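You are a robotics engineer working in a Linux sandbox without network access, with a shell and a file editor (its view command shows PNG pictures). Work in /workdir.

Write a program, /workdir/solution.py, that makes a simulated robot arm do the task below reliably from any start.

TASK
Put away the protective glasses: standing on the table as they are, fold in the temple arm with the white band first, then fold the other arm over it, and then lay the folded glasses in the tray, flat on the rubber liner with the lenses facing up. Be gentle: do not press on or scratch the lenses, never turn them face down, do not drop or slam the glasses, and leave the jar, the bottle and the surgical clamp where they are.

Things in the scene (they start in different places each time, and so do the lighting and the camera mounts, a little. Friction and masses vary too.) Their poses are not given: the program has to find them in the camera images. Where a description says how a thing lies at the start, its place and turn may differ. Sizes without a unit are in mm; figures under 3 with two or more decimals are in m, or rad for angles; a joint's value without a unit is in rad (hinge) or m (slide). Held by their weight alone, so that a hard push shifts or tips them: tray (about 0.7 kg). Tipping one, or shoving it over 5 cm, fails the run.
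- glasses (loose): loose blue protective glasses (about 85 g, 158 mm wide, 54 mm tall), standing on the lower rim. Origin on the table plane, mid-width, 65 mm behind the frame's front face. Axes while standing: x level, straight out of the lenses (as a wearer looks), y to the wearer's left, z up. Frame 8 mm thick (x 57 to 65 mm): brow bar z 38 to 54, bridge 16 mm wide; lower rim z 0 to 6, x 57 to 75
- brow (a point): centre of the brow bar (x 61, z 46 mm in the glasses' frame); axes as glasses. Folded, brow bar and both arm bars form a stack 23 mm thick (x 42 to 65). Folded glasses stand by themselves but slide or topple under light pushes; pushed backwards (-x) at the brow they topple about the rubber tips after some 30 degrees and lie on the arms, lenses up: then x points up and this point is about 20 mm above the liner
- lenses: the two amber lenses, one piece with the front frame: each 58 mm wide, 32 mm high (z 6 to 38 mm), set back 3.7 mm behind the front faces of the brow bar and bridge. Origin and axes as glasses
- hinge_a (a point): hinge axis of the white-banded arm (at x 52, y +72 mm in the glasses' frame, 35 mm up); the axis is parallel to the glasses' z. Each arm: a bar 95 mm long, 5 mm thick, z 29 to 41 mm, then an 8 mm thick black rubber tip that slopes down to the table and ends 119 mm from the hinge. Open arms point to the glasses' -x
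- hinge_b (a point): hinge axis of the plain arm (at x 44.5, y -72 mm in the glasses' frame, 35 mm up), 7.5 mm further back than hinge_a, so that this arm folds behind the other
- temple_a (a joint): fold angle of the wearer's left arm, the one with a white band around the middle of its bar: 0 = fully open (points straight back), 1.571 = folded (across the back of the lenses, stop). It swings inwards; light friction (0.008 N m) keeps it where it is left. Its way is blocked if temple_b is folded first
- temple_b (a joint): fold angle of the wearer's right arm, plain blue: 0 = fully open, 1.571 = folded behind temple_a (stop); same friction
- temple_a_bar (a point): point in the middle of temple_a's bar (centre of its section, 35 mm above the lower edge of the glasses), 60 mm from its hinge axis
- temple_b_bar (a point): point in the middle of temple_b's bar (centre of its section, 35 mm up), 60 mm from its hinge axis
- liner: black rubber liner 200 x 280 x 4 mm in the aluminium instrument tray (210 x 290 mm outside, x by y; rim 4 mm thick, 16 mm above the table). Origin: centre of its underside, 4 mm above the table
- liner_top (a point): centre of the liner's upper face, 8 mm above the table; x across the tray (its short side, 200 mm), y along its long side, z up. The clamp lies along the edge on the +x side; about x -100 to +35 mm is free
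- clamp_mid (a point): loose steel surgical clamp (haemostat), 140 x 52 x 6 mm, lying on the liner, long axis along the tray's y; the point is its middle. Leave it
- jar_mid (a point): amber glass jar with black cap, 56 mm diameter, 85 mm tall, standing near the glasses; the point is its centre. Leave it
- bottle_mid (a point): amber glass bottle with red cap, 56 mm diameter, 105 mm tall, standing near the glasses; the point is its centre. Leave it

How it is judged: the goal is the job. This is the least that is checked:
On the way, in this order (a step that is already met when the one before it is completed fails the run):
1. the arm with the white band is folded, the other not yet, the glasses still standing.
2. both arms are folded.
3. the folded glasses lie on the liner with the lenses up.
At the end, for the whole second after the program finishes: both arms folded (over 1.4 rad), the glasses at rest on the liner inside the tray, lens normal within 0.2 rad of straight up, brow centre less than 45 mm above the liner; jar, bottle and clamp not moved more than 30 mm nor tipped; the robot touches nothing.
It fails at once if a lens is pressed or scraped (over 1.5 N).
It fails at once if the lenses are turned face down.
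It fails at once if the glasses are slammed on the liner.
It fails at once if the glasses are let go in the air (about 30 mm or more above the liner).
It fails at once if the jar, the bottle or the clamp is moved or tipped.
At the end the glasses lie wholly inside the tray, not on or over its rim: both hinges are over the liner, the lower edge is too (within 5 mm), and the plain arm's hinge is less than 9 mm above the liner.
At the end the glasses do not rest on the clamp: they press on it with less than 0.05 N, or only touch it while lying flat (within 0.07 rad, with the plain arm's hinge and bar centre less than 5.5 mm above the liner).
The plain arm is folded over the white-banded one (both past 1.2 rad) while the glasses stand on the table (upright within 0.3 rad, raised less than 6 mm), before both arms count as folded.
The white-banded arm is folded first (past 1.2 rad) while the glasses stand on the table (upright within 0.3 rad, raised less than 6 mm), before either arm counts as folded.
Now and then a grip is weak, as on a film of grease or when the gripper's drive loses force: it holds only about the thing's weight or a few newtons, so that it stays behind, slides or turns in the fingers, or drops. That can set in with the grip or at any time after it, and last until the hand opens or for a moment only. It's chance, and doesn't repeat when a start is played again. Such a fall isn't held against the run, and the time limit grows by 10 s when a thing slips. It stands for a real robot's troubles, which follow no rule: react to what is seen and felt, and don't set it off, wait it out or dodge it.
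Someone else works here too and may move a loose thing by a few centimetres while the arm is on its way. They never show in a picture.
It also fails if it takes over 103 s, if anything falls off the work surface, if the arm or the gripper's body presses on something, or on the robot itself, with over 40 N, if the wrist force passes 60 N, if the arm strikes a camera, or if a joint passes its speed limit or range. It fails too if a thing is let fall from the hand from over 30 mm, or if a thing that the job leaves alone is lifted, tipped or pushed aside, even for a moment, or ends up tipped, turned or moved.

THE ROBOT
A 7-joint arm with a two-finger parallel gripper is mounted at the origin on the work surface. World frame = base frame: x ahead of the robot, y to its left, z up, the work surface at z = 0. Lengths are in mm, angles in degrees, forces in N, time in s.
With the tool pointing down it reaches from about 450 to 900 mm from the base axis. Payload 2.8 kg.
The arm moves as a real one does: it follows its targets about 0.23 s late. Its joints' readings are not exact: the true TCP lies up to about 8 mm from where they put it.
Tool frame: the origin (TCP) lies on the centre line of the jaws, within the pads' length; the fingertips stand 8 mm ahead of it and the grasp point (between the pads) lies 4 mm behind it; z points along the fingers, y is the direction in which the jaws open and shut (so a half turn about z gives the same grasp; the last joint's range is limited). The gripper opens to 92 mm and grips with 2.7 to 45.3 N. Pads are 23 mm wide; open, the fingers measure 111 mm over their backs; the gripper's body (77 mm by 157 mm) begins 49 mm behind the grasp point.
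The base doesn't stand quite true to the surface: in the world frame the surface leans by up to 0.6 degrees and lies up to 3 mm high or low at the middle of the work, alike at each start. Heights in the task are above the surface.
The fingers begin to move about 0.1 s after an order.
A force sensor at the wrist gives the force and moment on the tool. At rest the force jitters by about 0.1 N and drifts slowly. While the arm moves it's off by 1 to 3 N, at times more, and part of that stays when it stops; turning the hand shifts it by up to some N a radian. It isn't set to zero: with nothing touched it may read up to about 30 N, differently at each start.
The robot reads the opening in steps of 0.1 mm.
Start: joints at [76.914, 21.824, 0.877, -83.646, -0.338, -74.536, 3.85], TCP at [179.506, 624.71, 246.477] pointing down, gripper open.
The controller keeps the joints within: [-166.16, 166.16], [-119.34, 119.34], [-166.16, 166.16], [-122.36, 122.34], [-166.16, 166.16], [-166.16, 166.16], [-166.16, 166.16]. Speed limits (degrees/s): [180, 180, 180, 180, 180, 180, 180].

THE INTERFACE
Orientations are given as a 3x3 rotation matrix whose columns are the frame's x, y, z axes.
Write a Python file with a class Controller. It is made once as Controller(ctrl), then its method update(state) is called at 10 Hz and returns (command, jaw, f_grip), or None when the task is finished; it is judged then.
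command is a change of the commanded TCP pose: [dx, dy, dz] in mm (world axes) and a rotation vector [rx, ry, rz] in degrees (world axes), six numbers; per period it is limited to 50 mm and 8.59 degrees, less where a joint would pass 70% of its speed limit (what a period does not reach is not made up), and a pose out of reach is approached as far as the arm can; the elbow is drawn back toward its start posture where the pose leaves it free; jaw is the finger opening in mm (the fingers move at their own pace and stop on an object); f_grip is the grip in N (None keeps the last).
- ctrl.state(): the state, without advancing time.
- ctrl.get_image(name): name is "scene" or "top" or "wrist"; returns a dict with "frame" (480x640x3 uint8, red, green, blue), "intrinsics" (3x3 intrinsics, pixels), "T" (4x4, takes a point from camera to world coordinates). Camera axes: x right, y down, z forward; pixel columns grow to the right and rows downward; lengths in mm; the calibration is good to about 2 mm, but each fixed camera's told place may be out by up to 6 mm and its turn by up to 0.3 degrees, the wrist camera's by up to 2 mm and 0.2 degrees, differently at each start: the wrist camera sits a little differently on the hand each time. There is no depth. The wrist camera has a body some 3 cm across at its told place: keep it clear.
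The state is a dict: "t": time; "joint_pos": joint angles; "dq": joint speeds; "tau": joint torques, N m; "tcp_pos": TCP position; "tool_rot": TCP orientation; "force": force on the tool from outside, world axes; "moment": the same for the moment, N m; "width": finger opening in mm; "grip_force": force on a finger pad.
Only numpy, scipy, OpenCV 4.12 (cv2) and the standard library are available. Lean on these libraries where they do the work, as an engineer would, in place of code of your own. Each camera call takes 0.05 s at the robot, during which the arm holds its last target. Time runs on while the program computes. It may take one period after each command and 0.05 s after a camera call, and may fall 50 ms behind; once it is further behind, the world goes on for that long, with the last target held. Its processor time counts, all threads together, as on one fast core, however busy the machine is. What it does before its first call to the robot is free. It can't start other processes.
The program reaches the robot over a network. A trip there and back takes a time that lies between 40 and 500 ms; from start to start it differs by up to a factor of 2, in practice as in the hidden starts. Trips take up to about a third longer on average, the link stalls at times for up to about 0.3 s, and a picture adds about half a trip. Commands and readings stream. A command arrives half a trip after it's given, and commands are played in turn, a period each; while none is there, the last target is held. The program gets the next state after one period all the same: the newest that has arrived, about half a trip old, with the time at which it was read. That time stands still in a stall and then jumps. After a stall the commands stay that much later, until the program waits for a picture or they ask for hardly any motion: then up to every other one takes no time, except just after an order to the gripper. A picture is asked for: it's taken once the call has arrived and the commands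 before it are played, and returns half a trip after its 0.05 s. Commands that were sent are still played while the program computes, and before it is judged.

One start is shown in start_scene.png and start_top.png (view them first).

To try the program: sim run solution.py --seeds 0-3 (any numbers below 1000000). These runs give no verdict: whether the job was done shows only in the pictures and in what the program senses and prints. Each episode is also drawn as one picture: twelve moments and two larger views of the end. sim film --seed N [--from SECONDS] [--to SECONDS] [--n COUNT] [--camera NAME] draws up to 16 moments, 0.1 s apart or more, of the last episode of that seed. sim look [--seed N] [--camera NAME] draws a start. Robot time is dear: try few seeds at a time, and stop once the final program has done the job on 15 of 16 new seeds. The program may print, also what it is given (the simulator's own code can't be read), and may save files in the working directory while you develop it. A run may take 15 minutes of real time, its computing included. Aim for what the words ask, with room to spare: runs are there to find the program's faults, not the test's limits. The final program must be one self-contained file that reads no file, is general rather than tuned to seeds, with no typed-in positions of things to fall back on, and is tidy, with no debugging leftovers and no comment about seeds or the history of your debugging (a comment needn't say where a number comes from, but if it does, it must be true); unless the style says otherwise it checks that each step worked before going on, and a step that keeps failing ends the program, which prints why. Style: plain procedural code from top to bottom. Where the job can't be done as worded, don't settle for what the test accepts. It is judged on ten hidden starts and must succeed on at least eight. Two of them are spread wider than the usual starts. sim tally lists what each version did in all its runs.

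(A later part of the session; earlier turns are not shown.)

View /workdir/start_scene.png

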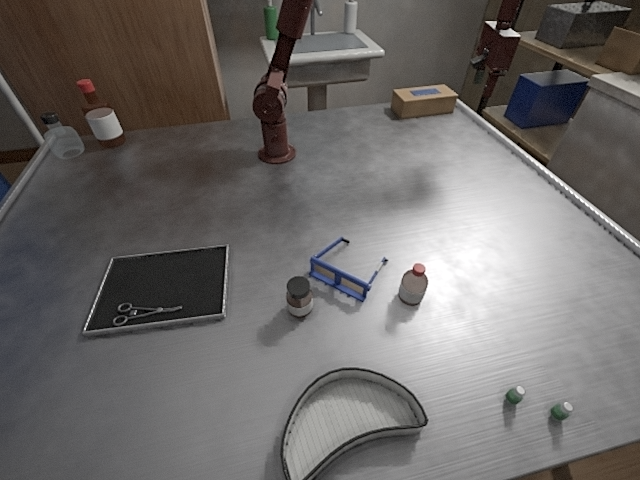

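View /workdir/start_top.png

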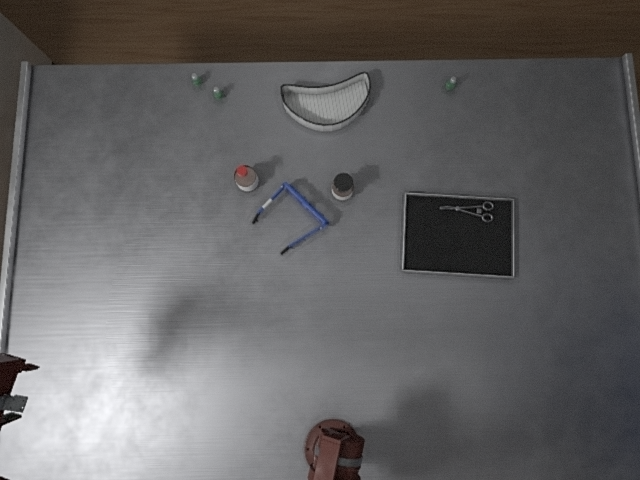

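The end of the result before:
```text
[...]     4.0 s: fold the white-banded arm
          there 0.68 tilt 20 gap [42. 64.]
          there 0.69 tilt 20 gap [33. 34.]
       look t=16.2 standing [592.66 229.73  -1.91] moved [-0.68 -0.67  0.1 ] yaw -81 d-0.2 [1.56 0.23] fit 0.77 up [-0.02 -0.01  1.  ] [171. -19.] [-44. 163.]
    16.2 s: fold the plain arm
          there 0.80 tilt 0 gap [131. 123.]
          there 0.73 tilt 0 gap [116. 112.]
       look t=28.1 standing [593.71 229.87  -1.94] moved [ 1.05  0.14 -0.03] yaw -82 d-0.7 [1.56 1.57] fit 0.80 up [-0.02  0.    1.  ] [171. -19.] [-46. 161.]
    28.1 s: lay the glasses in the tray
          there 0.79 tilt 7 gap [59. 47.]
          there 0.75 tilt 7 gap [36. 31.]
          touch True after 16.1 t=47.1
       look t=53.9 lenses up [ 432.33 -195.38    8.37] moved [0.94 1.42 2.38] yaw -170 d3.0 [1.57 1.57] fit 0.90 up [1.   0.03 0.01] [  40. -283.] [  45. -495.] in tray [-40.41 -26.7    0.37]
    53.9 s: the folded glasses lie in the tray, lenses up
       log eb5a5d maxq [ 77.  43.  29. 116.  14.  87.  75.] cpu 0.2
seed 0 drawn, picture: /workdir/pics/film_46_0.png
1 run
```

```bash
cd /workdir; wc -l solution.py; awk 'length>120{print FILENAME": "FNR}' solution.py; sed -n 1,330p solution.py
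```

```bash
cd /workdir; sed -n '331,$p' solution.py
```

```text
993 solution.py
"""Fold the protective glasses and lay them, lenses up, in the instrument tray.

1. The top camera finds the glasses, the tray, the jar and the bottle.
2. The shut fingers sweep the white-banded arm, then the plain one, about their hinges.
3. The hand grips the stack of brow bar and arms and carries it low to the tray.
4. It tilts the glasses past their balance, feels for the liner, and opens so that they
   sink onto their arms leaning on the lower finger.
A model of the glasses is fitted to a wrist picture before and after each step.

Lengths are in mm, angles in rad, forces in N. The steps are generators that yield one command a period.
"""
from types import SimpleNamespace

import cv2
import numpy as np
from scipy.spatial.transform import Rotation

cv2.setNumThreads(1)

# ---------------------------------------------------------------- poses

def pose(xyz=(0, 0, 0), **turn):
    """4x4 pose: a shift, and at most one turn (rad) given as x=, y= or z=."""
    H = np.eye(4)
    H[:3, 3] = xyz
    for axis, angle in turn.items():
        H[:3, :3] = Rotation.from_euler(axis, angle).as_matrix()
    return H


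def apply(H, points):
    return np.asarray(points) @ H[:3, :3].T + H[:3, 3]


def yaw_of(H):
    """Heading of a frame, read from its y axis, which stays level in all poses used here."""
    return np.arctan2(-H[0, 1], H[1, 1])


def wrap(angle):
    return (angle + np.pi) % (2 * np.pi) - np.pi

# ---------------------------------------------------------------- model of the glasses

NOTHING, BLUE, OTHER, HAND = range(4)
FOLDED = np.pi / 2
HINGES = np.array([(52, 72, 0), (44.5, -72, 0)])
INWARD = (1, -1)
FRAME_BOXES = [
    (BLUE, (57, -75, 38), (65, 75, 54)),
    (BLUE, (57, -75, 0), (75, 75, 6)),
    (BLUE, (57, -8, 6), (65, 8, 38)),
    (BLUE, (57, 66, 6), (65, 75, 38)),
    (BLUE, (57, -75, 6), (65, -66, 38)),
    (BLUE, (50, 75, 29), (65, 79, 41)),
    (BLUE, (42, -79, 29), (65, -75, 41)),
    (OTHER, (58.7, 8, 6), (61.3, 66, 38)),
    (OTHER, (58.7, -66, 6), (61.3, -8, 38))]
BAR = (BLUE, (-95, -2.5, 29), (0, 2.5, 41))
BAND = (OTHER, (-76, -3, 28.5), (-47, 3, 41.5))
CORNERS = [(60, y, z) for y in (-79, 79) for z in (0, 54)]
PARTS = [FRAME_BOXES, [BAR, BAND], [BAR]]
# The ways the glasses can rest, relative to a level frame on the surface under the frame's middle.
RESTS = {'standing': pose((-61, 0, 0)),
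         'lenses up': pose(y=-np.pi / 2) @ pose((-41.5, 0, -27)),
         'lenses down': pose(y=np.radians(79.5)) @ pose((-70, 0, -27))}


def arm_pose(arm, angle):
    c, s = np.cos(angle), INWARD[arm] * np.sin(angle)
    H = np.eye(4)
    H[:2, :2], H[:3, 3] = ((c, -s), (s, c)), HINGES[arm]
    return H


def part_poses(H, angles):
    return [H, H @ arm_pose(0, angles[0]), H @ arm_pose(1, angles[1])]


def edge_samples(boxes, step=4):
    """Points along the edges of boxes, and the edges' directions."""
    points, directions = [], []
    for _, lo, hi in boxes:
        for k in range(3):
            i, j = (k + 1) % 3, (k + 2) % 3
            n = int(np.ceil((hi[k] - lo[k]) / step))
            for a in (lo[i], hi[i]):
                for b in (lo[j], hi[j]):
                    p = np.empty((n, 3))
                    p[:, i], p[:, j] = a, b
                    p[:, k] = lo[k] + (np.arange(n) + 0.5) / n * (hi[k] - lo[k])
                    points.append(p)
                    directions.append(np.tile(np.eye(3)[k], (n, 1)))
    return np.vstack(points), np.vstack(directions)


EDGES = [edge_samples(boxes) for boxes in PARTS]

# ---------------------------------------------------------------- pictures

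def make_view(image, mount=None, width=None):
    """A picture with its calibration and colour maps; for the wrist camera also the hand's outline."""
    rgb = cv2.GaussianBlur(image['frame'].astype(np.float32), (0, 0), 0.6)
    tint = np.median(rgb[120:400:6, 120:520:6].reshape(-1, 3) + 1, axis=0)
    rgb *= (tint.mean() / tint).astype(np.float32)
    excess = rgb[..., 2] - rgb[..., 0]
    blue = np.clip((excess / (rgb[..., 2] + rgb[..., 0] + 30) - 0.06) / 0.11, 0, 1)
    T = np.array(image['T'], float)
    view = dict(rgb=rgb, excess=excess, blue=blue, K=np.array(image['intrinsics'], float),
                T=T, inv=np.linalg.inv(T), hidden=np.zeros(blue.shape, np.float32))
    if mount is not None:
        hand = T @ np.linalg.inv(mount)
        for side in (1, -1):
            for lo, hi in (((-15, width / 2 - 3, -55), (15, width / 2 + 12, 10)),
                           ((-15, width / 2 - 3, -75), (15, width / 2 + 36, -51)),
                           ((-27, 0, -80), (27, 80, -74))):
                corners = np.stack(np.meshgrid(*zip(lo, hi)), -1).reshape(-1, 3) * (1, side, 1)
                outline = cv2.convexHull(project(view, apply(hand, corners)).astype(np.int32))
                cv2.fillConvexPoly(view['hidden'], outline, 1)
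    return view


def project(view, points):
    p = apply(view['inv'], points) @ view['K'].T
    return p[..., :2] / np.maximum(p[..., 2:], 1)


def rays(view, pixels):
    pixels = np.asarray(pixels, float)
    ones = np.ones(pixels.shape[:-1] + (1,))
    return np.concatenate([pixels, ones], -1) @ (view['T'][:3, :3] @ np.linalg.inv(view['K'])).T


def at_height(view, pixels, z):
    d, eye = rays(view, pixels), view['T'][:3, 3]
    return eye + d * (z - eye[2]) / d[..., 2:]


def sample(picture, pixels, outside=0.0):
    grid = pixels.reshape(-1, pixels.shape[-2], 2).astype(np.float32)
    values = cv2.remap(picture, grid, None, cv2.INTER_LINEAR, borderValue=outside)
    return values.reshape(pixels.shape[:-1])


def expected(view, H, angles, pixels, parts=PARTS):
    """What the model says is seen at the pixels, by casting rays at its boxes."""
    d, eye = rays(view, pixels), view['T'][:3, 3]
    depth, kind = np.full(len(d), np.inf), np.full(len(d), NOTHING)
    for P, boxes in zip(part_poses(H, angles), parts):
        start, slope = (eye - P[:3, 3]) @ P[:3, :3], 1 / (P[:3, :3].T @ d.T + 1e-12)
        for what, lo, hi in boxes:
            a, b = (lo - start)[:, None] * slope, (hi - start)[:, None] * slope
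            near = np.minimum(a, b).max(0)
            hit = (near < np.maximum(a, b).min(0)) & (near < depth)
            depth[hit], kind[hit] = near[hit], what
    kind[sample(view['hidden'], pixels, 1.0) > 0] = HAND
    return kind

# ---------------------------------------------------------------- finding the glasses

def match_edges(view, H, angles, reach):
    """Pair the model's visible blue outline with the nearest such edge in the picture."""
    poses = part_poses(H, angles)
    points = np.vstack([apply(P, e[0]) for P, e in zip(poses, EDGES)])
    along = np.vstack([e[1] @ P[:3, :3].T for P, e in zip(poses, EDGES)])
    part = np.concatenate([np.full(len(e[0]), i) for i, e in enumerate(EDGES)])
    px = project(view, points)
    tangent = project(view, points + along) - px
    normal = tangent[:, ::-1] * (1, -1) / (np.linalg.norm(tangent, axis=1)[:, None] + 1e-9)
    left, right = expected(view, H, angles, np.vstack([px - 0.2 * normal, px + 0.2 * normal])).reshape(2, -1)
    keep = ((left == BLUE) != (right == BLUE)) & (left != HAND) & (right != HAND)
    normal[right == BLUE] *= -1
    points, part, px, normal = points[keep], part[keep], px[keep], normal[keep]
    if len(px) == 0:
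        return points, part, normal, np.zeros(0)
    steps = np.arange(-reach - 2, reach + 3)
    lines = px[:, None] + steps[:, None] * normal[:, None]
    inside = sample(view['blue'], lines) > 0.5
    free = sample(view['hidden'], lines, 1.0) == 0
    middle = steps[2:-3] + 0.5
    leaves = inside[:, 2:-3] & ~inside[:, 3:-2] & free[:, 4:-1]
    k = np.where(leaves, np.abs(middle), np.inf).argmin(1)
    rows, window = np.arange(len(k))[:, None], k[:, None] + np.arange(5)
    fall = np.maximum(-np.diff(sample(view['excess'], lines), axis=1)[rows, window], 0) ** 2 + 1e-6
    offset = (fall * (steps[window] + 0.5)).sum(1) / fall.sum(1)
    found = leaves.any(1)
    return points[found], part[found], normal[found], offset[found]


def refine(view, H, angles, tilt_freedom, height_freedom, reaches=(14, 10, 7, 5, 3, 3)):
    """Gauss-Newton fit of pose and fold angles to the edges, with priors on tilt and height.

    A ninth unknown takes up the bleeding of the background, which makes all blue look thinner or thicker.
    """
    H, angles, total = H.copy(), np.array(angles, float), np.zeros(9)
    prior = 1 / np.array([50, 50, height_freedom, tilt_freedom, tilt_freedom, 0.5, 0.3, 0.3, 0.5]) ** 2
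    for reach in reaches:
        points, part, normal, offset = match_edges(view, H, angles, reach)
        if len(offset) < 20:
            break
        centre = apply(H, (61, 0, 27))
        moves = [np.tile(e, (len(points), 1)) for e in np.eye(3)]
        moves += [np.cross(e, points - centre) for e in np.eye(3)]
        moves += [np.cross(INWARD[i] * H[:3, 2], points - apply(H, HINGES[i])) * (part == i + 1)[:, None]
                  for i in range(2)]
        shifted = project(view, points + 1e-3 * np.array(moves)) - project(view, points)
        J = np.c_[1e3 * (shifted * normal).sum(-1).T, np.ones(len(offset))]
        offset, step = offset - total[8], np.zeros(9)
        for scale in (reach, reach / 2, reach / 4):
            w = 0.2 / (1 + ((offset - J @ step) / scale) ** 2) ** 2
            step = np.linalg.solve(J.T * w @ J + np.diag(prior), J.T * w @ offset - prior * total)
        total += step
        turn = Rotation.from_rotvec(step[3:6]).as_matrix()
        H[:3, :3], H[:3, 3] = turn @ H[:3, :3], centre + turn @ (H[:3, 3] - centre) + step[:3]
        angles = np.clip(angles + step[6:8], -0.03, FOLDED + 0.03)
    return H, angles


def agreement(view, H, angles):
    """Overlap (0 to 1) of the blue in the picture with the blue that the model predicts."""
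    outline = project(view, np.vstack([apply(P, e[0][::5]) for P, e in zip(part_poses(H, angles), EDGES)]))
    lo, hi = outline.min(0), outline.max(0)
    lo, hi = np.maximum(lo - 0.2 * (hi - lo).max(), 0), np.minimum(hi + 0.2 * (hi - lo).max(), (639, 479))
    if (hi - lo).min() < 5:
        return 0.0
    step = np.sqrt(np.prod(hi - lo) / 6000)
    pixels = np.mgrid[lo[0]:hi[0]:step, lo[1]:hi[1]:step].reshape(2, -1).T
    kind = expected(view, H, angles, pixels)
    model, seen = kind == BLUE, (sample(view['blue'], pixels) > 0.5) & (kind != HAND)
    return (model & seen).sum() / max((model | seen).sum(), 40)


def search_frame(view, rest, centre, span, yaws):
    """Best place and yaw on a grid, by how blue the picture is along the front frame."""
    pixels_per_mm = view['K'][0, 0] / np.linalg.norm(view['T'][:3, 3] - centre)
    score_map = np.where(view['hidden'] > 0, np.float32(0.4), view['blue'])
    score_map = cv2.GaussianBlur(score_map, (0, 0), 3 * pixels_per_mm)
    model = [(x, y, z) for x, z in ((61, 48), (68, 4)) for y in np.linspace(-72, 72, 7)]
    model += [(61, y, 22) for y in (-71, 0, 71)]
    shifts = np.mgrid[-span:span + 1:4, -span:span + 1:4, :1].reshape(3, -1).T
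    best = (-1, None)
    for yaw in yaws:
        H = pose(centre, z=yaw) @ RESTS[rest]
        score = sample(score_map, project(view, apply(H, model) + shifts[:, None]), 0.4).mean(1)
        if score.max() > best[0]:
            best = (score.max(), pose(shifts[score.argmax()]) @ H)
    return best[1]


def search_arms(view, H):
    """For each arm, the fold angle that best explains the blue which the front frame does not."""
    folds = np.linspace(0, FOLDED, 41)
    angles = []
    for arm, radii in enumerate(((12, 20, 28, 36, 43, 82, 87, 92), range(15, 95, 10))):
        bar = [(-r, 0, 38) for r in radii]
        px = project(view, np.vstack([apply(H @ arm_pose(arm, a), bar) for a in folds]))
        clear = expected(view, H, (0, 0), px, PARTS[:1]) == NOTHING
        score = ((sample(view['blue'], px) - 0.35) * clear).reshape(len(folds), -1).sum(1)
        angles.append(folds[np.convolve(score, (0.1, 1, 0.1), 'same').argmax()])
    return np.array(angles)


def fit_glasses(view, rest, centre, span, yaws, tilt_freedom=0.01, height_freedom=5):
    H = search_frame(view, rest, centre, span, yaws)
    angles = (FOLDED, FOLDED)
    for reaches in ((12, 8, 5), (12, 8, 5, 4), (6, 4, 3, 3)):
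        if rest == 'standing':
            angles = search_arms(view, H)
        H, angles = refine(view, H, angles, tilt_freedom, height_freedom, reaches)
    base = H @ np.linalg.inv(RESTS[rest])
    return dict(H=H, angles=angles, rest=rest, at=base[:3, 3], yaw=yaw_of(H), fit=agreement(view, H, angles))


def in_work_area(view, z):
    """Mask of the pixels whose rays meet the height z within the arm's reach."""
    p = at_height(view, np.mgrid[:640:8, :480:8].T + 3.5, z)
    radius = np.hypot(p[..., 0], p[..., 1])
    mask = (radius > 330) & (radius < 980) & (p[..., 0] > 200) & (np.abs(p[..., 1]) < 650)
    return cv2.resize(mask.astype(np.uint8), (640, 480), interpolation=cv2.INTER_NEAREST)


def find_glasses(view, rests, z=0, **freedom):
    """The glasses anywhere in a picture, resting in one of the given ways."""
    pixels_per_mm = view['K'][0, 0] / view['T'][2, 3]
    blob = cv2.GaussianBlur(view['blue'] * in_work_area(view, 30), (0, 0), 12 * pixels_per_mm)
    count, labels, stats, centres = cv2.connectedComponentsWithStats((blob > 0.6 * blob.max()).astype(np.uint8))
    if count < 2:
        return dict(fit=0)
    centre = at_height(view, centres[1 + stats[1:, cv2.CC_STAT_AREA].argmax()], z + 25) - (0, 0, 25)
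    axis = yaw_of(search_frame(view, rests[0], centre, 40, np.radians(np.arange(0, 180, 6))))
    fits = [fit_glasses(view, rest, centre, 48, axis + flip + np.radians(np.arange(-8, 9, 2)), **freedom)
            for rest in rests for flip in (0, np.pi)]
    return max(fits, key=lambda g: g['fit'])

# ---------------------------------------------------------------- finding the other things

LINER_Z, RIM_Z = 8, 16
LINER_HALF = np.array((100, 140))
CAPS = {'bottle': (105, 12.5), 'jar': (85, 24)}  # height and radius


def find_tray(view):
    """Pose of the liner's top (x away from the robot) and the range of x that is free of the clamp, or None."""
    grey = view['rgb'].mean(2)
    smooth = cv2.medianBlur(np.clip(grey, 0, 255).astype(np.uint8), 3)
    area = in_work_area(view, LINER_Z)
    best = (25, None)
    for level in np.geomspace(12, 110, 22):
        dark = cv2.morphologyEx((smooth < level) * area, cv2.MORPH_OPEN, np.ones((3, 3)))
        for contour in cv2.findContours(dark, cv2.RETR_EXTERNAL, cv2.CHAIN_APPROX_SIMPLE)[0]:
            if cv2.contourArea(contour) < 2000:
                continue
            outline = at_height(view, contour[:, 0], LINER_Z)[:, :2].astype(np.float32)
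            centre, size, turn = cv2.minAreaRect(outline)
            error = np.abs(np.sort(size) - (196, 276)).sum() + 60 * (1 - cv2.contourArea(outline) / np.prod(size))
            if error < best[0]:
                best = (error, pose((*centre, LINER_Z), z=np.radians(turn + 90 * (size[0] > size[1]))))
    tray = best[1]
    if tray is None:
        return None
    if tray[:2, 0] @ tray[:2, 3] < 0:
        tray = tray @ pose(z=np.pi)
    grid = np.mgrid[-88:89:2, -126:127:2, :1].reshape(3, -1).T
    shine = sample(cv2.morphologyEx(grey, cv2.MORPH_TOPHAT, np.ones((7, 7))), project(view, apply(tray, grid)))
    steel = grid[shine > max(12, 0.5 * np.percentile(shine, 99.5)), 0]
    if len(steel) < 20:
        return None
    near, far = np.percentile(steel, (3, 97))
    return tray, (-100, min(near, 35)) if near + far > 0 else (max(far, -35), 100)
```

```text

def find_cap(view, name, centre, span, tray, least_contrast):
    """Place of the bottle (red cap) or the jar (black cap) near centre, or None if it is not plain to see."""
    height, radius = CAPS[name]
    red, green, blue = np.log(view['rgb'] + 10).transpose(2, 0, 1)
    strength = red - green if name == 'bottle' else -np.maximum(red, blue)
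    turns = np.linspace(0, 2 * np.pi, 16, endpoint=False)
    ring = np.c_[np.cos(turns), np.sin(turns), 0 * turns]
    spots = np.mgrid[-span:span + 1:4, -span:span + 1:4, :1].reshape(3, -1).T + (*centre[:2], height)
    in_tray = (np.abs(apply(np.linalg.inv(tray), spots)[:, :2]) < (115, 155)).all(1)
    spots = spots[~in_tray & (np.hypot(*spots[:, :2].T) > 300)]
    if len(spots) == 0:
        return None
    inner, outer = (project(view, spots[:, None] + r * ring) for r in (radius - 5, radius + 5))
    contrast = (sample(strength, inner) - sample(strength, outer)) * (sample(view['hidden'], outer, 1.0) == 0)
    score = np.sort(contrast, axis=1)[:, 2:10].mean(1)
    return spots[score.argmax(), :2] if score.max() > least_contrast else None

# ---------------------------------------------------------------- moving the arm

PERIOD = 0.1
DOWN = pose(x=np.pi)
OPEN = 92
TIP = 8  # the fingertips stand this far ahead of the TCP
CLEAR_Z = 140  # TCP height from which the fingertips pass over everything
WRIST_LENGTH, SHOULDER_Z = 287, 211
WRIST_RANGE = (476, 945)  # usable distance from shoulder to wrist
TWIST_RANGE = np.radians(150)


class Failure(Exception):
    """A step cannot be done; the text says why."""


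def measured(robot):
    H = pose(robot.state['tcp_pos'])
    H[:3, :3] = robot.state['tool_rot']
    return H


def bearing(H):
    return np.arctan2(H[1, 3], H[0, 3])


def twist(H):
    """Heading of the hand relative to the arm, which is about the last joint's angle."""
    return wrap(np.arctan2(H[1, 0], H[0, 0]) - bearing(H))


def beyond_reach(H):
    distance = np.linalg.norm(apply(H, (0, 0, -WRIST_LENGTH)) - (0, 0, SHOULDER_Z))
    return max(WRIST_RANGE[0] - distance, distance - WRIST_RANGE[1], 0)


def within_reach(H):
    """The pose, shifted away from the base if it is too near for the arm."""
    while beyond_reach(H) and np.hypot(*H[:2, 3]) < WRIST_RANGE[0]:
        H = pose((2 * np.cos(bearing(H)), 2 * np.sin(bearing(H)), 0)) @ H
    return H


def lifted(H, height):
    return pose((0, 0, height)) @ H


def backed(H, distance=35):
    """The hand pose drawn back along its fingers."""
    return H @ pose((0, 0, -distance))


def eased(seconds):
    """Progress from 0 to 1, one value a period, with a soft start and stop."""
    count = max(int(np.ceil(seconds / PERIOD)), 1)
    speed = np.minimum(np.sin(np.pi * (np.arange(count) + 0.5) / count), 0.75)
    return np.cumsum(speed) / speed.sum()


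def between(A, B, progress):
    """Poses from A to B that keep their distance from the base and turn the way the last joint allows."""
    turn = twist(B) + bearing(B) - twist(A) - bearing(A)
    tilt = Rotation.from_matrix((pose(z=turn) @ A)[:3, :3].T @ B[:3, :3]).as_rotvec()
    a, b = (np.array([np.hypot(*H[:2, 3]), bearing(H), H[2, 3]]) for H in (A, B))
    poses = []
    for u in progress:
        radius, angle, z = a + u * (b - a)
        H = pose((radius * np.cos(angle), radius * np.sin(angle), z), z=u * turn)
        H[:3, :3] = H[:3, :3] @ A[:3, :3] @ Rotation.from_rotvec(u * tilt).as_matrix()
        poses.append(H)
    return poses


def follow(robot, poses, stop=None):
    """Command the poses, one a period. Returns False if stop() cut that short."""
    for H in poses:
        turn = Rotation.from_matrix(H[:3, :3] @ robot.target[:3, :3].T).as_rotvec(degrees=True)
        command = np.r_[H[:3, 3] - robot.target[:3, 3], turn]
        robot.target = H
        yield command, robot.jaw, robot.grip
        if stop and stop():
            return False
    return True


def hold(robot, seconds, stop=None):
    return (yield from follow(robot, [robot.target] * round(seconds / PERIOD), stop))


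def move(robot, H, speed=300, turn_speed=1.15, stop=None):
    A = robot.target
    turn = max(abs(twist(H) + bearing(H) - twist(A) - bearing(A)),
               Rotation.from_matrix(A[:3, :3].T @ H[:3, :3]).magnitude())
    seconds = max(np.linalg.norm(H[:3, 3] - A[:3, 3]) / speed, turn / turn_speed) + 0.3
    return (yield from follow(robot, between(A, H, eased(seconds)), stop))


def settle(robot, tolerance, stop=None):
    """Wait until the arm has caught up with its target. Returns False if it does not, or on stop()."""
    for _ in range(20):
        if np.linalg.norm(robot.state['tcp_pos'] - robot.target[:3, 3]) < tolerance:
            return True
        if not (yield from hold(robot, PERIOD, stop)):
            break
    return False


def ease_jaw(robot, opening, speed=30):
    """Move the fingers slowly to an opening."""
    begin = robot.state['width']
    for u in eased(abs(opening - begin) / speed):
        robot.jaw = begin + u * (opening - begin)
        yield from hold(robot, PERIOD)


def squeeze(robot, force):
    """Close the fingers with a force, and wait until they report it or are shut."""
    robot.jaw, robot.grip = 0, force
    yield from hold(robot, 2, lambda: robot.state['grip_force'] > 0.9 * force or robot.state['width'] < 2)


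def feels(robot, limit):
    """A test for an upward force of more than limit, counted from now."""
    zero = robot.state['force'][2]
    return lambda: robot.state['force'][2] - zero > limit


def rise(robot):
    yield from move(robot, lifted(robot.target, max(CLEAR_Z - robot.target[2, 3], 0)), speed=200)


def touch_down(robot, depth, speed, stop=None):
    """Creep down by at most depth until the thing in hand meets the surface, and stay at that height."""
    yield from settle(robot, 1)
    yield from hold(robot, 0.3)
    start, zero, free_z = robot.target, robot.state['force'][2], robot.target[2, 3]
    for z in np.minimum(np.arange(0, depth + speed, speed * PERIOD), depth):
        if not (yield from follow(robot, [lifted(start, -z)], stop)):
            return False
        force = robot.state['force'][2] - zero
        if force > 1.6:
            yield from follow(robot, [lifted(start, free_z - 0.5 - start[2, 3])])
            return True
        if force < 0.7:
            free_z = robot.state['tcp_pos'][2]
            zero += 0.1 * force
    return False

# ---------------------------------------------------------------- keeping clear of the jar and the bottle

BARRED = 1000
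BODY_RADIUS = 28
RING = np.array([(np.cos(a), np.sin(a), 0) for a in np.linspace(0, 2 * np.pi, 16, endpoint=False)])
OUTLINES = {name: np.vstack([radius * RING + (0, 0, z) for radius, z in rings]) for name, rings in (
    ('bottle', ((BODY_RADIUS, 25), (BODY_RADIUS, 50), (BODY_RADIUS, 75), (14, 90), (14, 105))),
    ('jar', ((BODY_RADIUS, 25), (BODY_RADIUS, 50), (BODY_RADIUS, 70), (25, 85), (12, 85))))}


def clearance(scene, H, opening):
    """Least distance from the jar and the bottle: of the hand's parts, and of the box around its whole body."""
    points = np.vstack([OUTLINES[name] + (*at, scene.table_z) for name, at in scene.vessels.items()])
    points = apply(np.linalg.inv(H), points)
    fingers, slides = (12, opening / 2 + 10, TIP), (24, opening / 2 + 33, -53)
    housing, box = (38.5, 78.5, -70), (38.5, 78.5, -53)
    gaps = []
    for limits in (fingers, slides, housing, box):
        outside = np.c_[np.abs(points[:, :2]), points[:, 2]] - limits
        gaps.append((np.linalg.norm(np.maximum(outside, 0), axis=1) + np.minimum(outside.max(1), 0)).min())
    return min(gaps[:3]), gaps[3]


def floor_clearance(scene, H, openings):
    """Least height of the fingertips over the table, the liner, the clamp's strip or the rim, as they close."""
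    tips = apply(H, [(x, side * y, TIP) for x in (-12, 12) for side in (1, -1)
                     for y in np.linspace(min(openings) / 2, max(openings) / 2 + 10, 4)])
    x, y, _ = apply(np.linalg.inv(scene.tray), tips).T
    beyond_liner = (np.abs(np.c_[x, y]) - LINER_HALF).max(1)
    free = (beyond_liner < -8) & (x > scene.free[0]) & (x < scene.free[1])
    floor = np.where(beyond_liner > 12, 0, np.where(free, LINER_Z, RIM_Z))
    return (tips[:, 2] - scene.table_z - floor).min()


def awkwardness(scene, poses, opening):
    """Cost of a set of hand poses: BARRED or more if one collides or is out of the arm's range."""
    gap, box_gap = np.min([clearance(scene, H, opening) for H in poses], axis=0)
    stretch = max(beyond_reach(H) for H in poses)
    overturn = max(abs(twist(H)) for H in poses) - TWIST_RANGE
    barred = gap < 2 or stretch > 8 or overturn > 0
    return 3 * max(12 - gap, 0) + 3 * np.clip(8 - box_gap, 0, 15) + 3 * stretch + BARRED * barred

# ---------------------------------------------------------------- looking

FAIR_FIT, SURE_FIT = 0.6, 0.75


def top_view(robot):
    return make_view(robot.ctrl.get_image('top'))


def wrist_view(robot):
    return make_view(robot.ctrl.get_image('wrist'), robot.mount, robot.state['width'])


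def survey(robot):
    """Find everything in the top picture."""
    for _ in range(3):
        view = top_view(robot)
        glasses, found = find_glasses(view, ['standing'], height_freedom=0.5), find_tray(view)
        if glasses['fit'] > 0.2 and found:
            vessels = {name: find_cap(view, name, glasses['at'], 260, found[0], 0.12) for name in CAPS}
            if all(at is not None for at in vessels.values()):
                return SimpleNamespace(glasses=glasses, tray=found[0], free=found[1], vessels=vessels, table_z=0)
    raise Failure('the glasses, the tray, the jar or the bottle cannot be found in the top picture')


def viewpoint(robot, glasses, height):
    """Hand pose above the glasses, jaws across the frame, from which the wrist camera sees all of them."""
    middle = pose(glasses['at'], z=glasses['yaw']) @ pose((-8, 0, height))
    options = [middle @ pose(z=side * np.pi / 2) @ pose((-32, 0, 0)) @ DOWN for side in (1, -1)]
    H = min(options, key=lambda H: abs(twist(H) - twist(robot.target)) + 10 * (abs(twist(H)) > TWIST_RANGE - 0.3))
    while beyond_reach(H) and H[2, 3] < 260:
        H = lifted(H, 10)
    return H


def view_glasses(robot, last, height, height_freedom, settling=0.4):
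    """Take a wrist picture from above the last known place. Returns it and the best fit of the glasses."""
    robot.jaw = OPEN
    yield from move(robot, viewpoint(robot, last, height))
    yield from hold(robot, settling)
    view = wrist_view(robot)
    yaws = last['yaw'] + np.radians(np.arange(-21, 22, 3))
    tilt_freedom = 0.01 if last['rest'] == 'standing' else 0.1
    found = fit_glasses(view, last['rest'], last['at'], 48, yaws, tilt_freedom, height_freedom)
    if found['fit'] < SURE_FIT:
        other = find_glasses(view, list(RESTS), last['at'][2], tilt_freedom=0.1)
        if other['fit'] > found['fit'] + 0.04:
            found = other
    return view, found


def vessels_in(view, scene):
    """New places of those of the jar and the bottle whose caps are wholly in a wrist picture."""
    places = {}
    for name, at in scene.vessels.items():
        height, radius = CAPS[name]
        rim = project(view, (*at, height) + (radius + 5) * RING)
        if not sample(view['hidden'], rim, 1.0).any():
            places[name] = find_cap(view, name, at, 40, scene.tray, 0.25)
    return {name: at for name, at in places.items() if at is not None}


def first_look(robot, scene):
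    """Measure the table's height, and how far the top camera's places are off for the hand."""
    view, found = yield from view_glasses(robot, scene.glasses, 200, 5, settling=1.3)
    robot.target = view['T'] @ np.linalg.inv(robot.mount)  # the arm now stands on its target
    if found['fit'] < FAIR_FIT:
        yield from look(robot, scene, 5)
    else:
        seen = vessels_in(view, scene)
        offsets = [at - scene.vessels[name] for name, at in seen.items()] + [(found['at'] - scene.glasses['at'])[:2]]
        offset = min(offsets, key=np.linalg.norm)
        if np.linalg.norm(offset) < 20:
            scene.vessels = {name: at + offset for name, at in scene.vessels.items()}
            scene.tray = pose((*offset, 0)) @ scene.tray
        scene.vessels.update(seen)
        scene.glasses = found
    scene.table_z = scene.glasses['at'][2]


def look(robot, scene, height_freedom):
    """Rise and find the glasses again: from close by, from higher up, and at last with the top camera's help."""
    yield from rise(robot)
    for attempt in range(3):
        if attempt == 2:
            yield from move(robot, pose(z=1.1 - bearing(robot.target)) @ robot.target, speed=350)
            yield from hold(robot, 0.3)
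            found = find_glasses(top_view(robot), list(RESTS), height_freedom=0.5)
            if found['fit'] > 0.2:
                scene.glasses = found
        height, freedom = (CLEAR_Z, height_freedom) if attempt == 0 else (220, 5)
        view, found = yield from view_glasses(robot, scene.glasses, height, freedom)
        if found['fit'] > FAIR_FIT and np.linalg.norm(found['at'] - scene.glasses['at']) > 25:
            view, found = yield from view_glasses(robot, found, CLEAR_Z + 30, freedom)
        if found['fit'] > FAIR_FIT:
            scene.glasses = found
            scene.vessels.update(vessels_in(view, scene))
            if not (yield from settle(robot, 3)):
                robot.target = measured(robot)
            return
    raise Failure('the glasses cannot be found')


def still_there(robot, scene):
    """Whether the glasses are where they were last seen."""
    if agreement(wrist_view(robot), scene.glasses['H'], scene.glasses['angles']) > 0.45:
        return True
    print('the glasses are no longer where they were seen')
    return False


def reach_down(robot, scene, H):
    """Come down on a hand pose at the glasses. Backs out if they have been moved or something is in the way."""
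    before = backed(H)
    yield from move(robot, lifted(before, max(CLEAR_Z - before[2, 3], 0)))
    yield from move(robot, before, speed=130)
    yield from hold(robot, 0.3)
    if not still_there(robot, scene):
        return False
    blocked = feels(robot, 4)
    if not ((yield from move(robot, H, speed=24, stop=blocked)) and (yield from settle(robot, 2, blocked))):
        print('the hand met something on its way down')
    elif still_there(robot, scene):
        return True
    yield from move(robot, before, speed=80)
    return False

# ---------------------------------------------------------------- folding

PUSH_Z = 31  # height of the fingertips: 10 mm below the top of the bars
SHUT_FINGERS = np.array((11.5, 7))  # half size of the shut fingers near their tips
WELL_FOLDED = 1.48


def pushing_pose(glasses, arm, angle, turn, gap=0):
    """Hand pose with orientation turn whose shut fingers stand gap outside an arm at a fold angle."""
    bar = glasses['H'] @ arm_pose(arm, angle)
    outward = INWARD[arm] * bar[:3, 1]
    reach = np.abs(outward @ turn[:3, :2]) @ SHUT_FINGERS
< truncated lines 348-355 >
...   glasses = scene.glasses
    begin = glasses['angles'][arm]
    options = []
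    for side in (1, -1):
        for swivel in np.radians((0, -25, 25)):
            for lean, towards in [(0, 0)] + [(a, b) for a in (10, 20) for b in range(0, 360, 60)]:
                heading = np.radians(towards) + bearing(glasses['H'])
                turn = pose(z=heading) @ pose(y=np.radians(lean)) @ pose(
                    z=glasses['yaw'] + side * np.pi / 2 + swivel - heading) @ DOWN
                poses = [pushing_pose(glasses, arm, a, turn, gap) for a, gap in ((begin, 12), (1, 0), (FOLDED, 0))]
                effort = lean + 20 * abs(swivel) + 10 * abs(twist(poses[0]) - twist(robot.target))
                options.append((effort + awkwardness(scene, poses + [backed(poses[0])], 0), turn))
    cost, turn = min(options, key=lambda option: option[0])
    if cost >= BARRED:
        raise Failure('there is no room for the hand beside the temple arm')
    return turn


def fold(robot, scene, arm):
    """Sweep one arm to its stop with the shut fingers."""
    glasses, turn = scene.glasses, choose_push(robot, scene, arm)
    begin = glasses['angles'][arm]
    robot.jaw = 0
    if not (yield from reach_down(robot, scene, pushing_pose(glasses, arm, begin, turn, 12))):
        return
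    yield from move(robot, pushing_pose(glasses, arm, begin, turn), speed=30)
    angles = begin + (FOLDED - begin) * eased(0.5 + 2.2 * (FOLDED - begin))
    yield from follow(robot, [pushing_pose(glasses, arm, a, turn) for a in angles])
    yield from hold(robot, 0.3)
    yield from move(robot, pushing_pose(glasses, arm, FOLDED, turn, 8), speed=40)

# ---------------------------------------------------------------- carrying

# For each way of resting: the hand's pose in the glasses' frame, the thickness gripped and the opening before.
GRIPS = {'standing': (pose((53.5, 0, 39)), 23, 48),
         'lenses up': (pose((61, 0, 27), y=np.pi / 2), 54, 80)}
CARRY_FORCE, SETTING_FORCE = 15, 5
CARRY_Z = 29  # underside of the glasses above the table: clears the tray's rim
CARRY_RANGE = (460, 740)  # distance from the base within which the glasses are carried
PIVOT = np.array((44.5, 0, 4))  # centre of the rubber tip on which the glasses tilt
TILT = np.radians(45)


def tilted(spot, angle):
    """Pose of the glasses tilted back about their rubber tip, which rests on the origin of spot."""
    return spot @ pose((0, 0, PIVOT[2]), y=-angle) @ pose(-PIVOT)


def landing_spot(scene):
    """Level frame on the liner, x towards the robot, under the lower edge of the glasses when they lie."""
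    x = np.mean(scene.free) - 32
    options = [scene.tray @ pose((x, y, 0), z=np.pi) for y in (0, -28, 28)]
    return min(options, key=lambda S: max(abs(np.hypot(*S[:2, 3]) - 590), 120))


def choose_grip(robot, scene):
    """The hand's pose for gripping, and its pose in the glasses' frame once the pads lie flat on them."""
    glasses = scene.glasses
    grip, thickness, opening = GRIPS[glasses['rest']]
    standing = glasses['rest'] == 'standing'
    options = []
    for side in (1, -1):
        turn = pose(z=side * np.pi / 2) @ DOWN
        overturn = abs(twist(landing_spot(scene) @ turn)) > TWIST_RANGE
        for shift in (0,) if standing else (0, -22, 22):
            for roll in np.radians((0, -8, 8, -16, 16, -28, 28) if standing else (0, -16, 16)):
                in_hand = pose((0, shift, 0)) @ grip @ turn @ pose(y=roll)
                for pitch in np.radians((0, -4, 4, -8, 8) if standing else (0, -6, 6, -12, 12, -20, 20)):
                    H = glasses['H'] @ in_hand @ pose(x=pitch)
                    cost = (100 * abs(roll) + 200 * abs(pitch) + abs(shift) / 2 + 50 * overturn
                            + 5 * abs(twist(H) - twist(robot.target))
                            + 8 * max(5 - floor_clearance(scene, H, (thickness, opening)), 0)
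                            + awkwardness(scene, [H, backed(H)], opening))
                    options.append((cost, H, in_hand))
    cost, H, in_hand = min(options, key=lambda option: option[0])
    if cost >= BARRED:
        raise Failure('there is no room for the hand to grip the glasses')
    return H, in_hand


def way_off_rim(scene):
    """The shift that slides the glasses off the tray's rim, to the side on which their middle is; or none."""
    corners = apply(np.linalg.inv(scene.tray) @ scene.glasses['H'], CORNERS)[:, :2]
    middle = corners.mean(0)
    axis = np.argmax(np.abs(middle) - LINER_HALF)
    beyond = corners[:, axis] * np.sign(middle[axis]) - LINER_HALF[axis]
    shift = max(20 - beyond.min(), 0) if beyond.mean() > 0 else min(-15 - beyond.max(), 0)
    return scene.tray[:3, axis] * np.sign(middle[axis]) * shift * (beyond.min() < 8 and beyond.max() > -3)


def pick(robot, scene):
    """Grip the folded glasses. Returns the hand's pose in their frame, or None if that failed."""
    _, thickness, opening = GRIPS[scene.glasses['rest']]
    H, in_hand = choose_grip(robot, scene)
    robot.jaw, robot.grip = opening, SETTING_FORCE
    if not (yield from reach_down(robot, scene, H)):
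        return None
    yield from ease_jaw(robot, thickness - 3)
    yield from squeeze(robot, SETTING_FORCE)
    if robot.state['width'] > thickness - 3:
        yield from squeeze(robot, CARRY_FORCE)
    if abs(robot.state['width'] - thickness) < 3:
        return in_hand
    print(f"the fingers closed to {robot.state['width']:.1f} mm, not on {thickness} mm")
    off = pose(way_off_rim(scene)) @ H
    if awkwardness(scene, [off], opening) < 10:
        yield from move(robot, off, speed=30)
    yield from let_go(robot, opening)
    return None


def let_go(robot, opening):
    yield from ease_jaw(robot, opening)
    yield from hold(robot, 0.3)
    yield from move(robot, backed(robot.target), speed=60)


def route(scene, A, B, half_width):
    """Hand poses from A to B, on the shortest of many curves that keeps the glasses off the jar and the bottle.

    The glasses lie along the hand's x axis. Returns None if no curve keeps clear.
    """
    u = np.linspace(0, 1, 40)
    start, end = twist(A) + bearing(A), twist(B) + bearing(B)
    rng = np.random.default_rng(0)
    bends = rng.uniform(-1, 1, (2, 1500, 1, 2)) * rng.uniform(0, 330, (1, 1500, 1, 1))
    a, b, s = A[:2, 3], B[:2, 3], u[:, None]
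    xy = a + s * (b - a) + 3 * s * (1 - s) * ((1 - s) * bends[0] + s * bends[1])
    turned = u + rng.uniform(-0.9, 0.9, (1500, 1)) * u * (1 - u)
    heading = start + turned * (end - start)
    along = np.stack([np.cos(heading), np.sin(heading)], -1)
    gap = np.full(len(xy), np.inf)
    for at in scene.vessels.values():
        nearest = xy + along * np.clip(((at - xy) * along).sum(-1, keepdims=True), -79, 79)
        gap = np.minimum(gap, np.linalg.norm(at - nearest, axis=-1).min(1) - BODY_RADIUS - half_width)
    radius = np.linalg.norm(xy, axis=-1)
    twists = heading - np.arctan2(xy[..., 1], xy[..., 0])
    outermost = radius + 79 * np.abs(np.cos(twists))
    allowed = ((gap > 15) & (np.abs(twists).max(1) < TWIST_RANGE + 0.1)
               & (radius.min(1) > min(CARRY_RANGE[0], radius[0, [0, -1]].min() - 1))
               & (outermost.max(1) < max(CARRY_RANGE[1], outermost[0, [0, -1]].max() + 10)))
    if not allowed.any():
        return None
    steps = np.maximum(np.linalg.norm(np.diff(xy, axis=1), axis=-1) / 150, np.abs(np.diff(heading)) / 0.9)
    k = np.where(allowed, steps.sum(1) + 0.1 * np.maximum(45 - gap, 0), np.inf).argmin()
    clock = np.r_[0, np.cumsum(steps[k] + 1e-6)]
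    times = clock[-1] * eased(clock[-1] + 0.5)
    poses = between(A, B, np.interp(times, clock, turned[k]))
    for H, t in zip(poses, times):
        H[:2, 3] = [np.interp(t, clock, xy[k, :, i]) for i in range(2)]
    return poses


def carrying_path(scene, A, B):
    """Hand poses from A to B: low if there is a way round the jar and the bottle, or else over them."""
    poses = route(scene, A, B, 22 if scene.glasses['rest'] == 'standing' else 27)
    if poses:
        return poses
    high_a, high_b = lifted(A, 100), lifted(B, 100)
    return between(A, high_a, eased(1.2)) + between(high_a, high_b, eased(6)) + between(high_b, B, eased(1.2))


def after_slip(robot, scene, path, in_hand):
    """If the glasses still hang in the fingers, set them down at the nearest free place of the path."""
    print('the glasses slipped')
    last_held = [measured(robot)]

    def lost():
        if robot.state['width'] > 4:
            last_held[0] = measured(robot)
        return robot.state['width'] <= 4

    outline = apply(np.linalg.inv(in_hand), [(55, y, 27) for y in np.linspace(-79, 79, 5)])
    off_tray = [H for H in path if H[2, 3] < path[0][2, 3] + 15
                and (np.abs(apply(np.linalg.inv(scene.tray) @ H, outline)[:, :2]) > (150, 190)).any(1).all()]
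    H = min(off_tray + path[-1:], key=lambda H: np.linalg.norm(H[:2, 3] - robot.target[:2, 3]))
    detour = []
    if np.linalg.norm(H[:2, 3] - robot.target[:2, 3]) > 10:
        detour = [lifted(robot.target, 15), lifted(H, robot.target[2, 3] + 15 - H[2, 3])]
    yield from hold(robot, 0.4, lost)
    for waypoint in detour + [H]:
        if not lost():
            yield from move(robot, waypoint, speed=80, turn_speed=0.7, stop=lost)
    if not lost():
        robot.grip = SETTING_FORCE
        yield from touch_down(robot, CARRY_Z - LINER_Z * (H is path[-1]), 7, lost)
    if lost():
        yield from move(robot, backed(robot.target), speed=60)
    else:
        yield from let_go(robot, GRIPS[scene.glasses['rest']][2])
    H = last_held[0] @ np.linalg.inv(in_hand)
    scene.glasses.update(at=np.r_[apply(H, (61, 0, 27))[:2], scene.table_z], yaw=yaw_of(H))

# ---------------------------------------------------------------- laying down

GIVE = 3.5  # the tilted glasses turn in the fingers until both tips touch, so the liner is felt this much late
BACK_EDGES = np.array([(42, 0, 41), (57, 0, 54)])  # upper back edges of the plain arm and of the brow bar


def sink_back(robot, in_hand):
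    """Let the tilted glasses down onto their arms: they lean on the lower finger, which backs away."""
    grip, thickness, _ = GRIPS['standing']
    spot = lifted(robot.target @ np.linalg.inv(tilted(np.eye(4), TILT) @ in_hand), GIVE)
    first_z = apply(tilted(np.eye(4), TILT) @ grip, (-thickness / 2, 0, -TIP))[2] - GIVE
    least_force, relief = np.inf, 0
    for u in eased(4.5):
        angle = TILT + u * np.radians(55)
        lean = max(TILT - 0.75 * (angle - TILT), np.radians(18))
        hand = tilted(np.eye(4), lean)
        normal = hand[:3, 0]
        edges = apply(tilted(np.eye(4), min(angle, np.pi / 2)), BACK_EDGES)
        pad = (edges @ normal).min() - 60 * max(angle - np.pi / 2, 0)
        least_force = min(least_force, robot.state['force'][2])
        if u > 0.4 and robot.state['force'][2] > least_force + 2.2:  # the finger brushes the liner
            relief = min(relief + 0.6, 4)
        lowest_z = 5 + 10 * np.sin(lean) + 12 * abs(in_hand[2, 0]) + relief
        tip_z = max(min(first_z, edges[0, 2] - 9), lowest_z)
        tip = np.array([(pad - tip_z * normal[2]) / normal[0], 0, tip_z])
        opening = thickness + 66 * u
        H = hand @ in_hand
        H[:3, 3] = tip + normal * opening / 2 + TIP * hand[:3, 2]
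        robot.jaw = opening + 1
        yield from follow(robot, [spot @ H])
    yield from hold(robot, 0.3)


def put_away(robot, scene):
    """Carry the folded glasses to the tray and lay them down."""
    in_hand = yield from pick(robot, scene)
    if in_hand is None:
        return
    widths = [robot.state['width']]

    def slipped():
        widths.append(robot.state['width'])
        return np.ptp(widths) > 2.5

    standing = scene.glasses['rest'] == 'standing'
    spot = lifted(landing_spot(scene), scene.table_z)
    lying = spot @ pose((-23, 0, 0))
    if standing:
        over = within_reach(lifted(tilted(spot @ pose((-50, 0, 0)), 0) @ in_hand, CARRY_Z - LINER_Z))
        down = tilted(spot, TILT) @ in_hand
    else:
        down = within_reach(lying @ RESTS['lenses up'] @ in_hand)
        over = lifted(down, CARRY_Z - LINER_Z)
    raised = lifted(robot.target, max(scene.table_z + CARRY_Z - scene.glasses['at'][2], 15))
    path = carrying_path(scene, raised, over)
    if ((yield from move(robot, raised, speed=35, stop=slipped)) and (yield from hold(robot, 0.4, slipped))
            and (yield from follow(robot, path, slipped))
            and (yield from move(robot, lifted(down, 12), speed=40, turn_speed=0.5, stop=slipped))):
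        robot.grip = SETTING_FORCE
        if not (yield from touch_down(robot, 28, 4, slipped)) and not slipped():
            print('the liner was not felt: the glasses give in the fingers')
            yield from move(robot, lifted(down, -4), speed=20)
    if slipped():
        yield from after_slip(robot, scene, path, in_hand)
        return
    yield from sink_back(robot, in_hand) if standing else let_go(robot, GRIPS['lenses up'][2])
    scene.glasses.update(rest='lenses up', at=lying[:3, 3], yaw=yaw_of(lying))


def lies_in_tray(scene):
    glasses = scene.glasses
    x, y, _ = apply(np.linalg.inv(scene.tray) @ glasses['H'], CORNERS).T
    return (glasses['rest'] == 'lenses up' and glasses['H'][2, 0] > np.cos(0.12) and np.abs(y).max() < 132
            and x.min() > scene.free[0] + 5 and x.max() < scene.free[1] - 5)

# ---------------------------------------------------------------- the job

def job(robot):
    wrist = robot.ctrl.get_image('wrist')
    robot.mount = np.linalg.inv(measured(robot)) @ wrist['T']
    scene = survey(robot)
    yield from first_look(robot, scene)
    tries = dict.fromkeys(('fold the white-banded arm', 'fold the plain arm', 'lay the glasses in the tray'), 0)
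    while not lies_in_tray(scene):
        glasses = scene.glasses
        if glasses['rest'] == 'lenses down':
            raise Failure('the glasses lie on their lenses')
        a, b = glasses['angles'] if glasses['rest'] == 'standing' else (FOLDED, FOLDED)
        step = 0 if a < WELL_FOLDED and b < 1 else 1 if b < WELL_FOLDED else 2
        name = list(tries)[step]
        tries[name] += 1
        if tries[name] > 4:
            raise Failure(f'could not {name}')
        print(f"{robot.state['t']:.1f} s: {name}")
        yield from fold(robot, scene, step) if step < 2 else put_away(robot, scene)
        yield from look(robot, scene, height_freedom=0.3 if step < 2 else 5)
    print(f"{robot.state['t']:.1f} s: the folded glasses lie in the tray, lenses up")


def run(robot):
    try:
        yield from job(robot)
    except Failure as failure:
        print('stopped:', failure)
        yield from rise(robot)


class Controller:
    def __init__(self, ctrl):
        self.robot = SimpleNamespace(ctrl=ctrl, state=ctrl.state(), jaw=OPEN, grip=SETTING_FORCE)
        self.robot.target = measured(self.robot)
        self.steps = run(self.robot)

    def update(self, state):
        self.robot.state = state
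        return next(self.steps, None)
```

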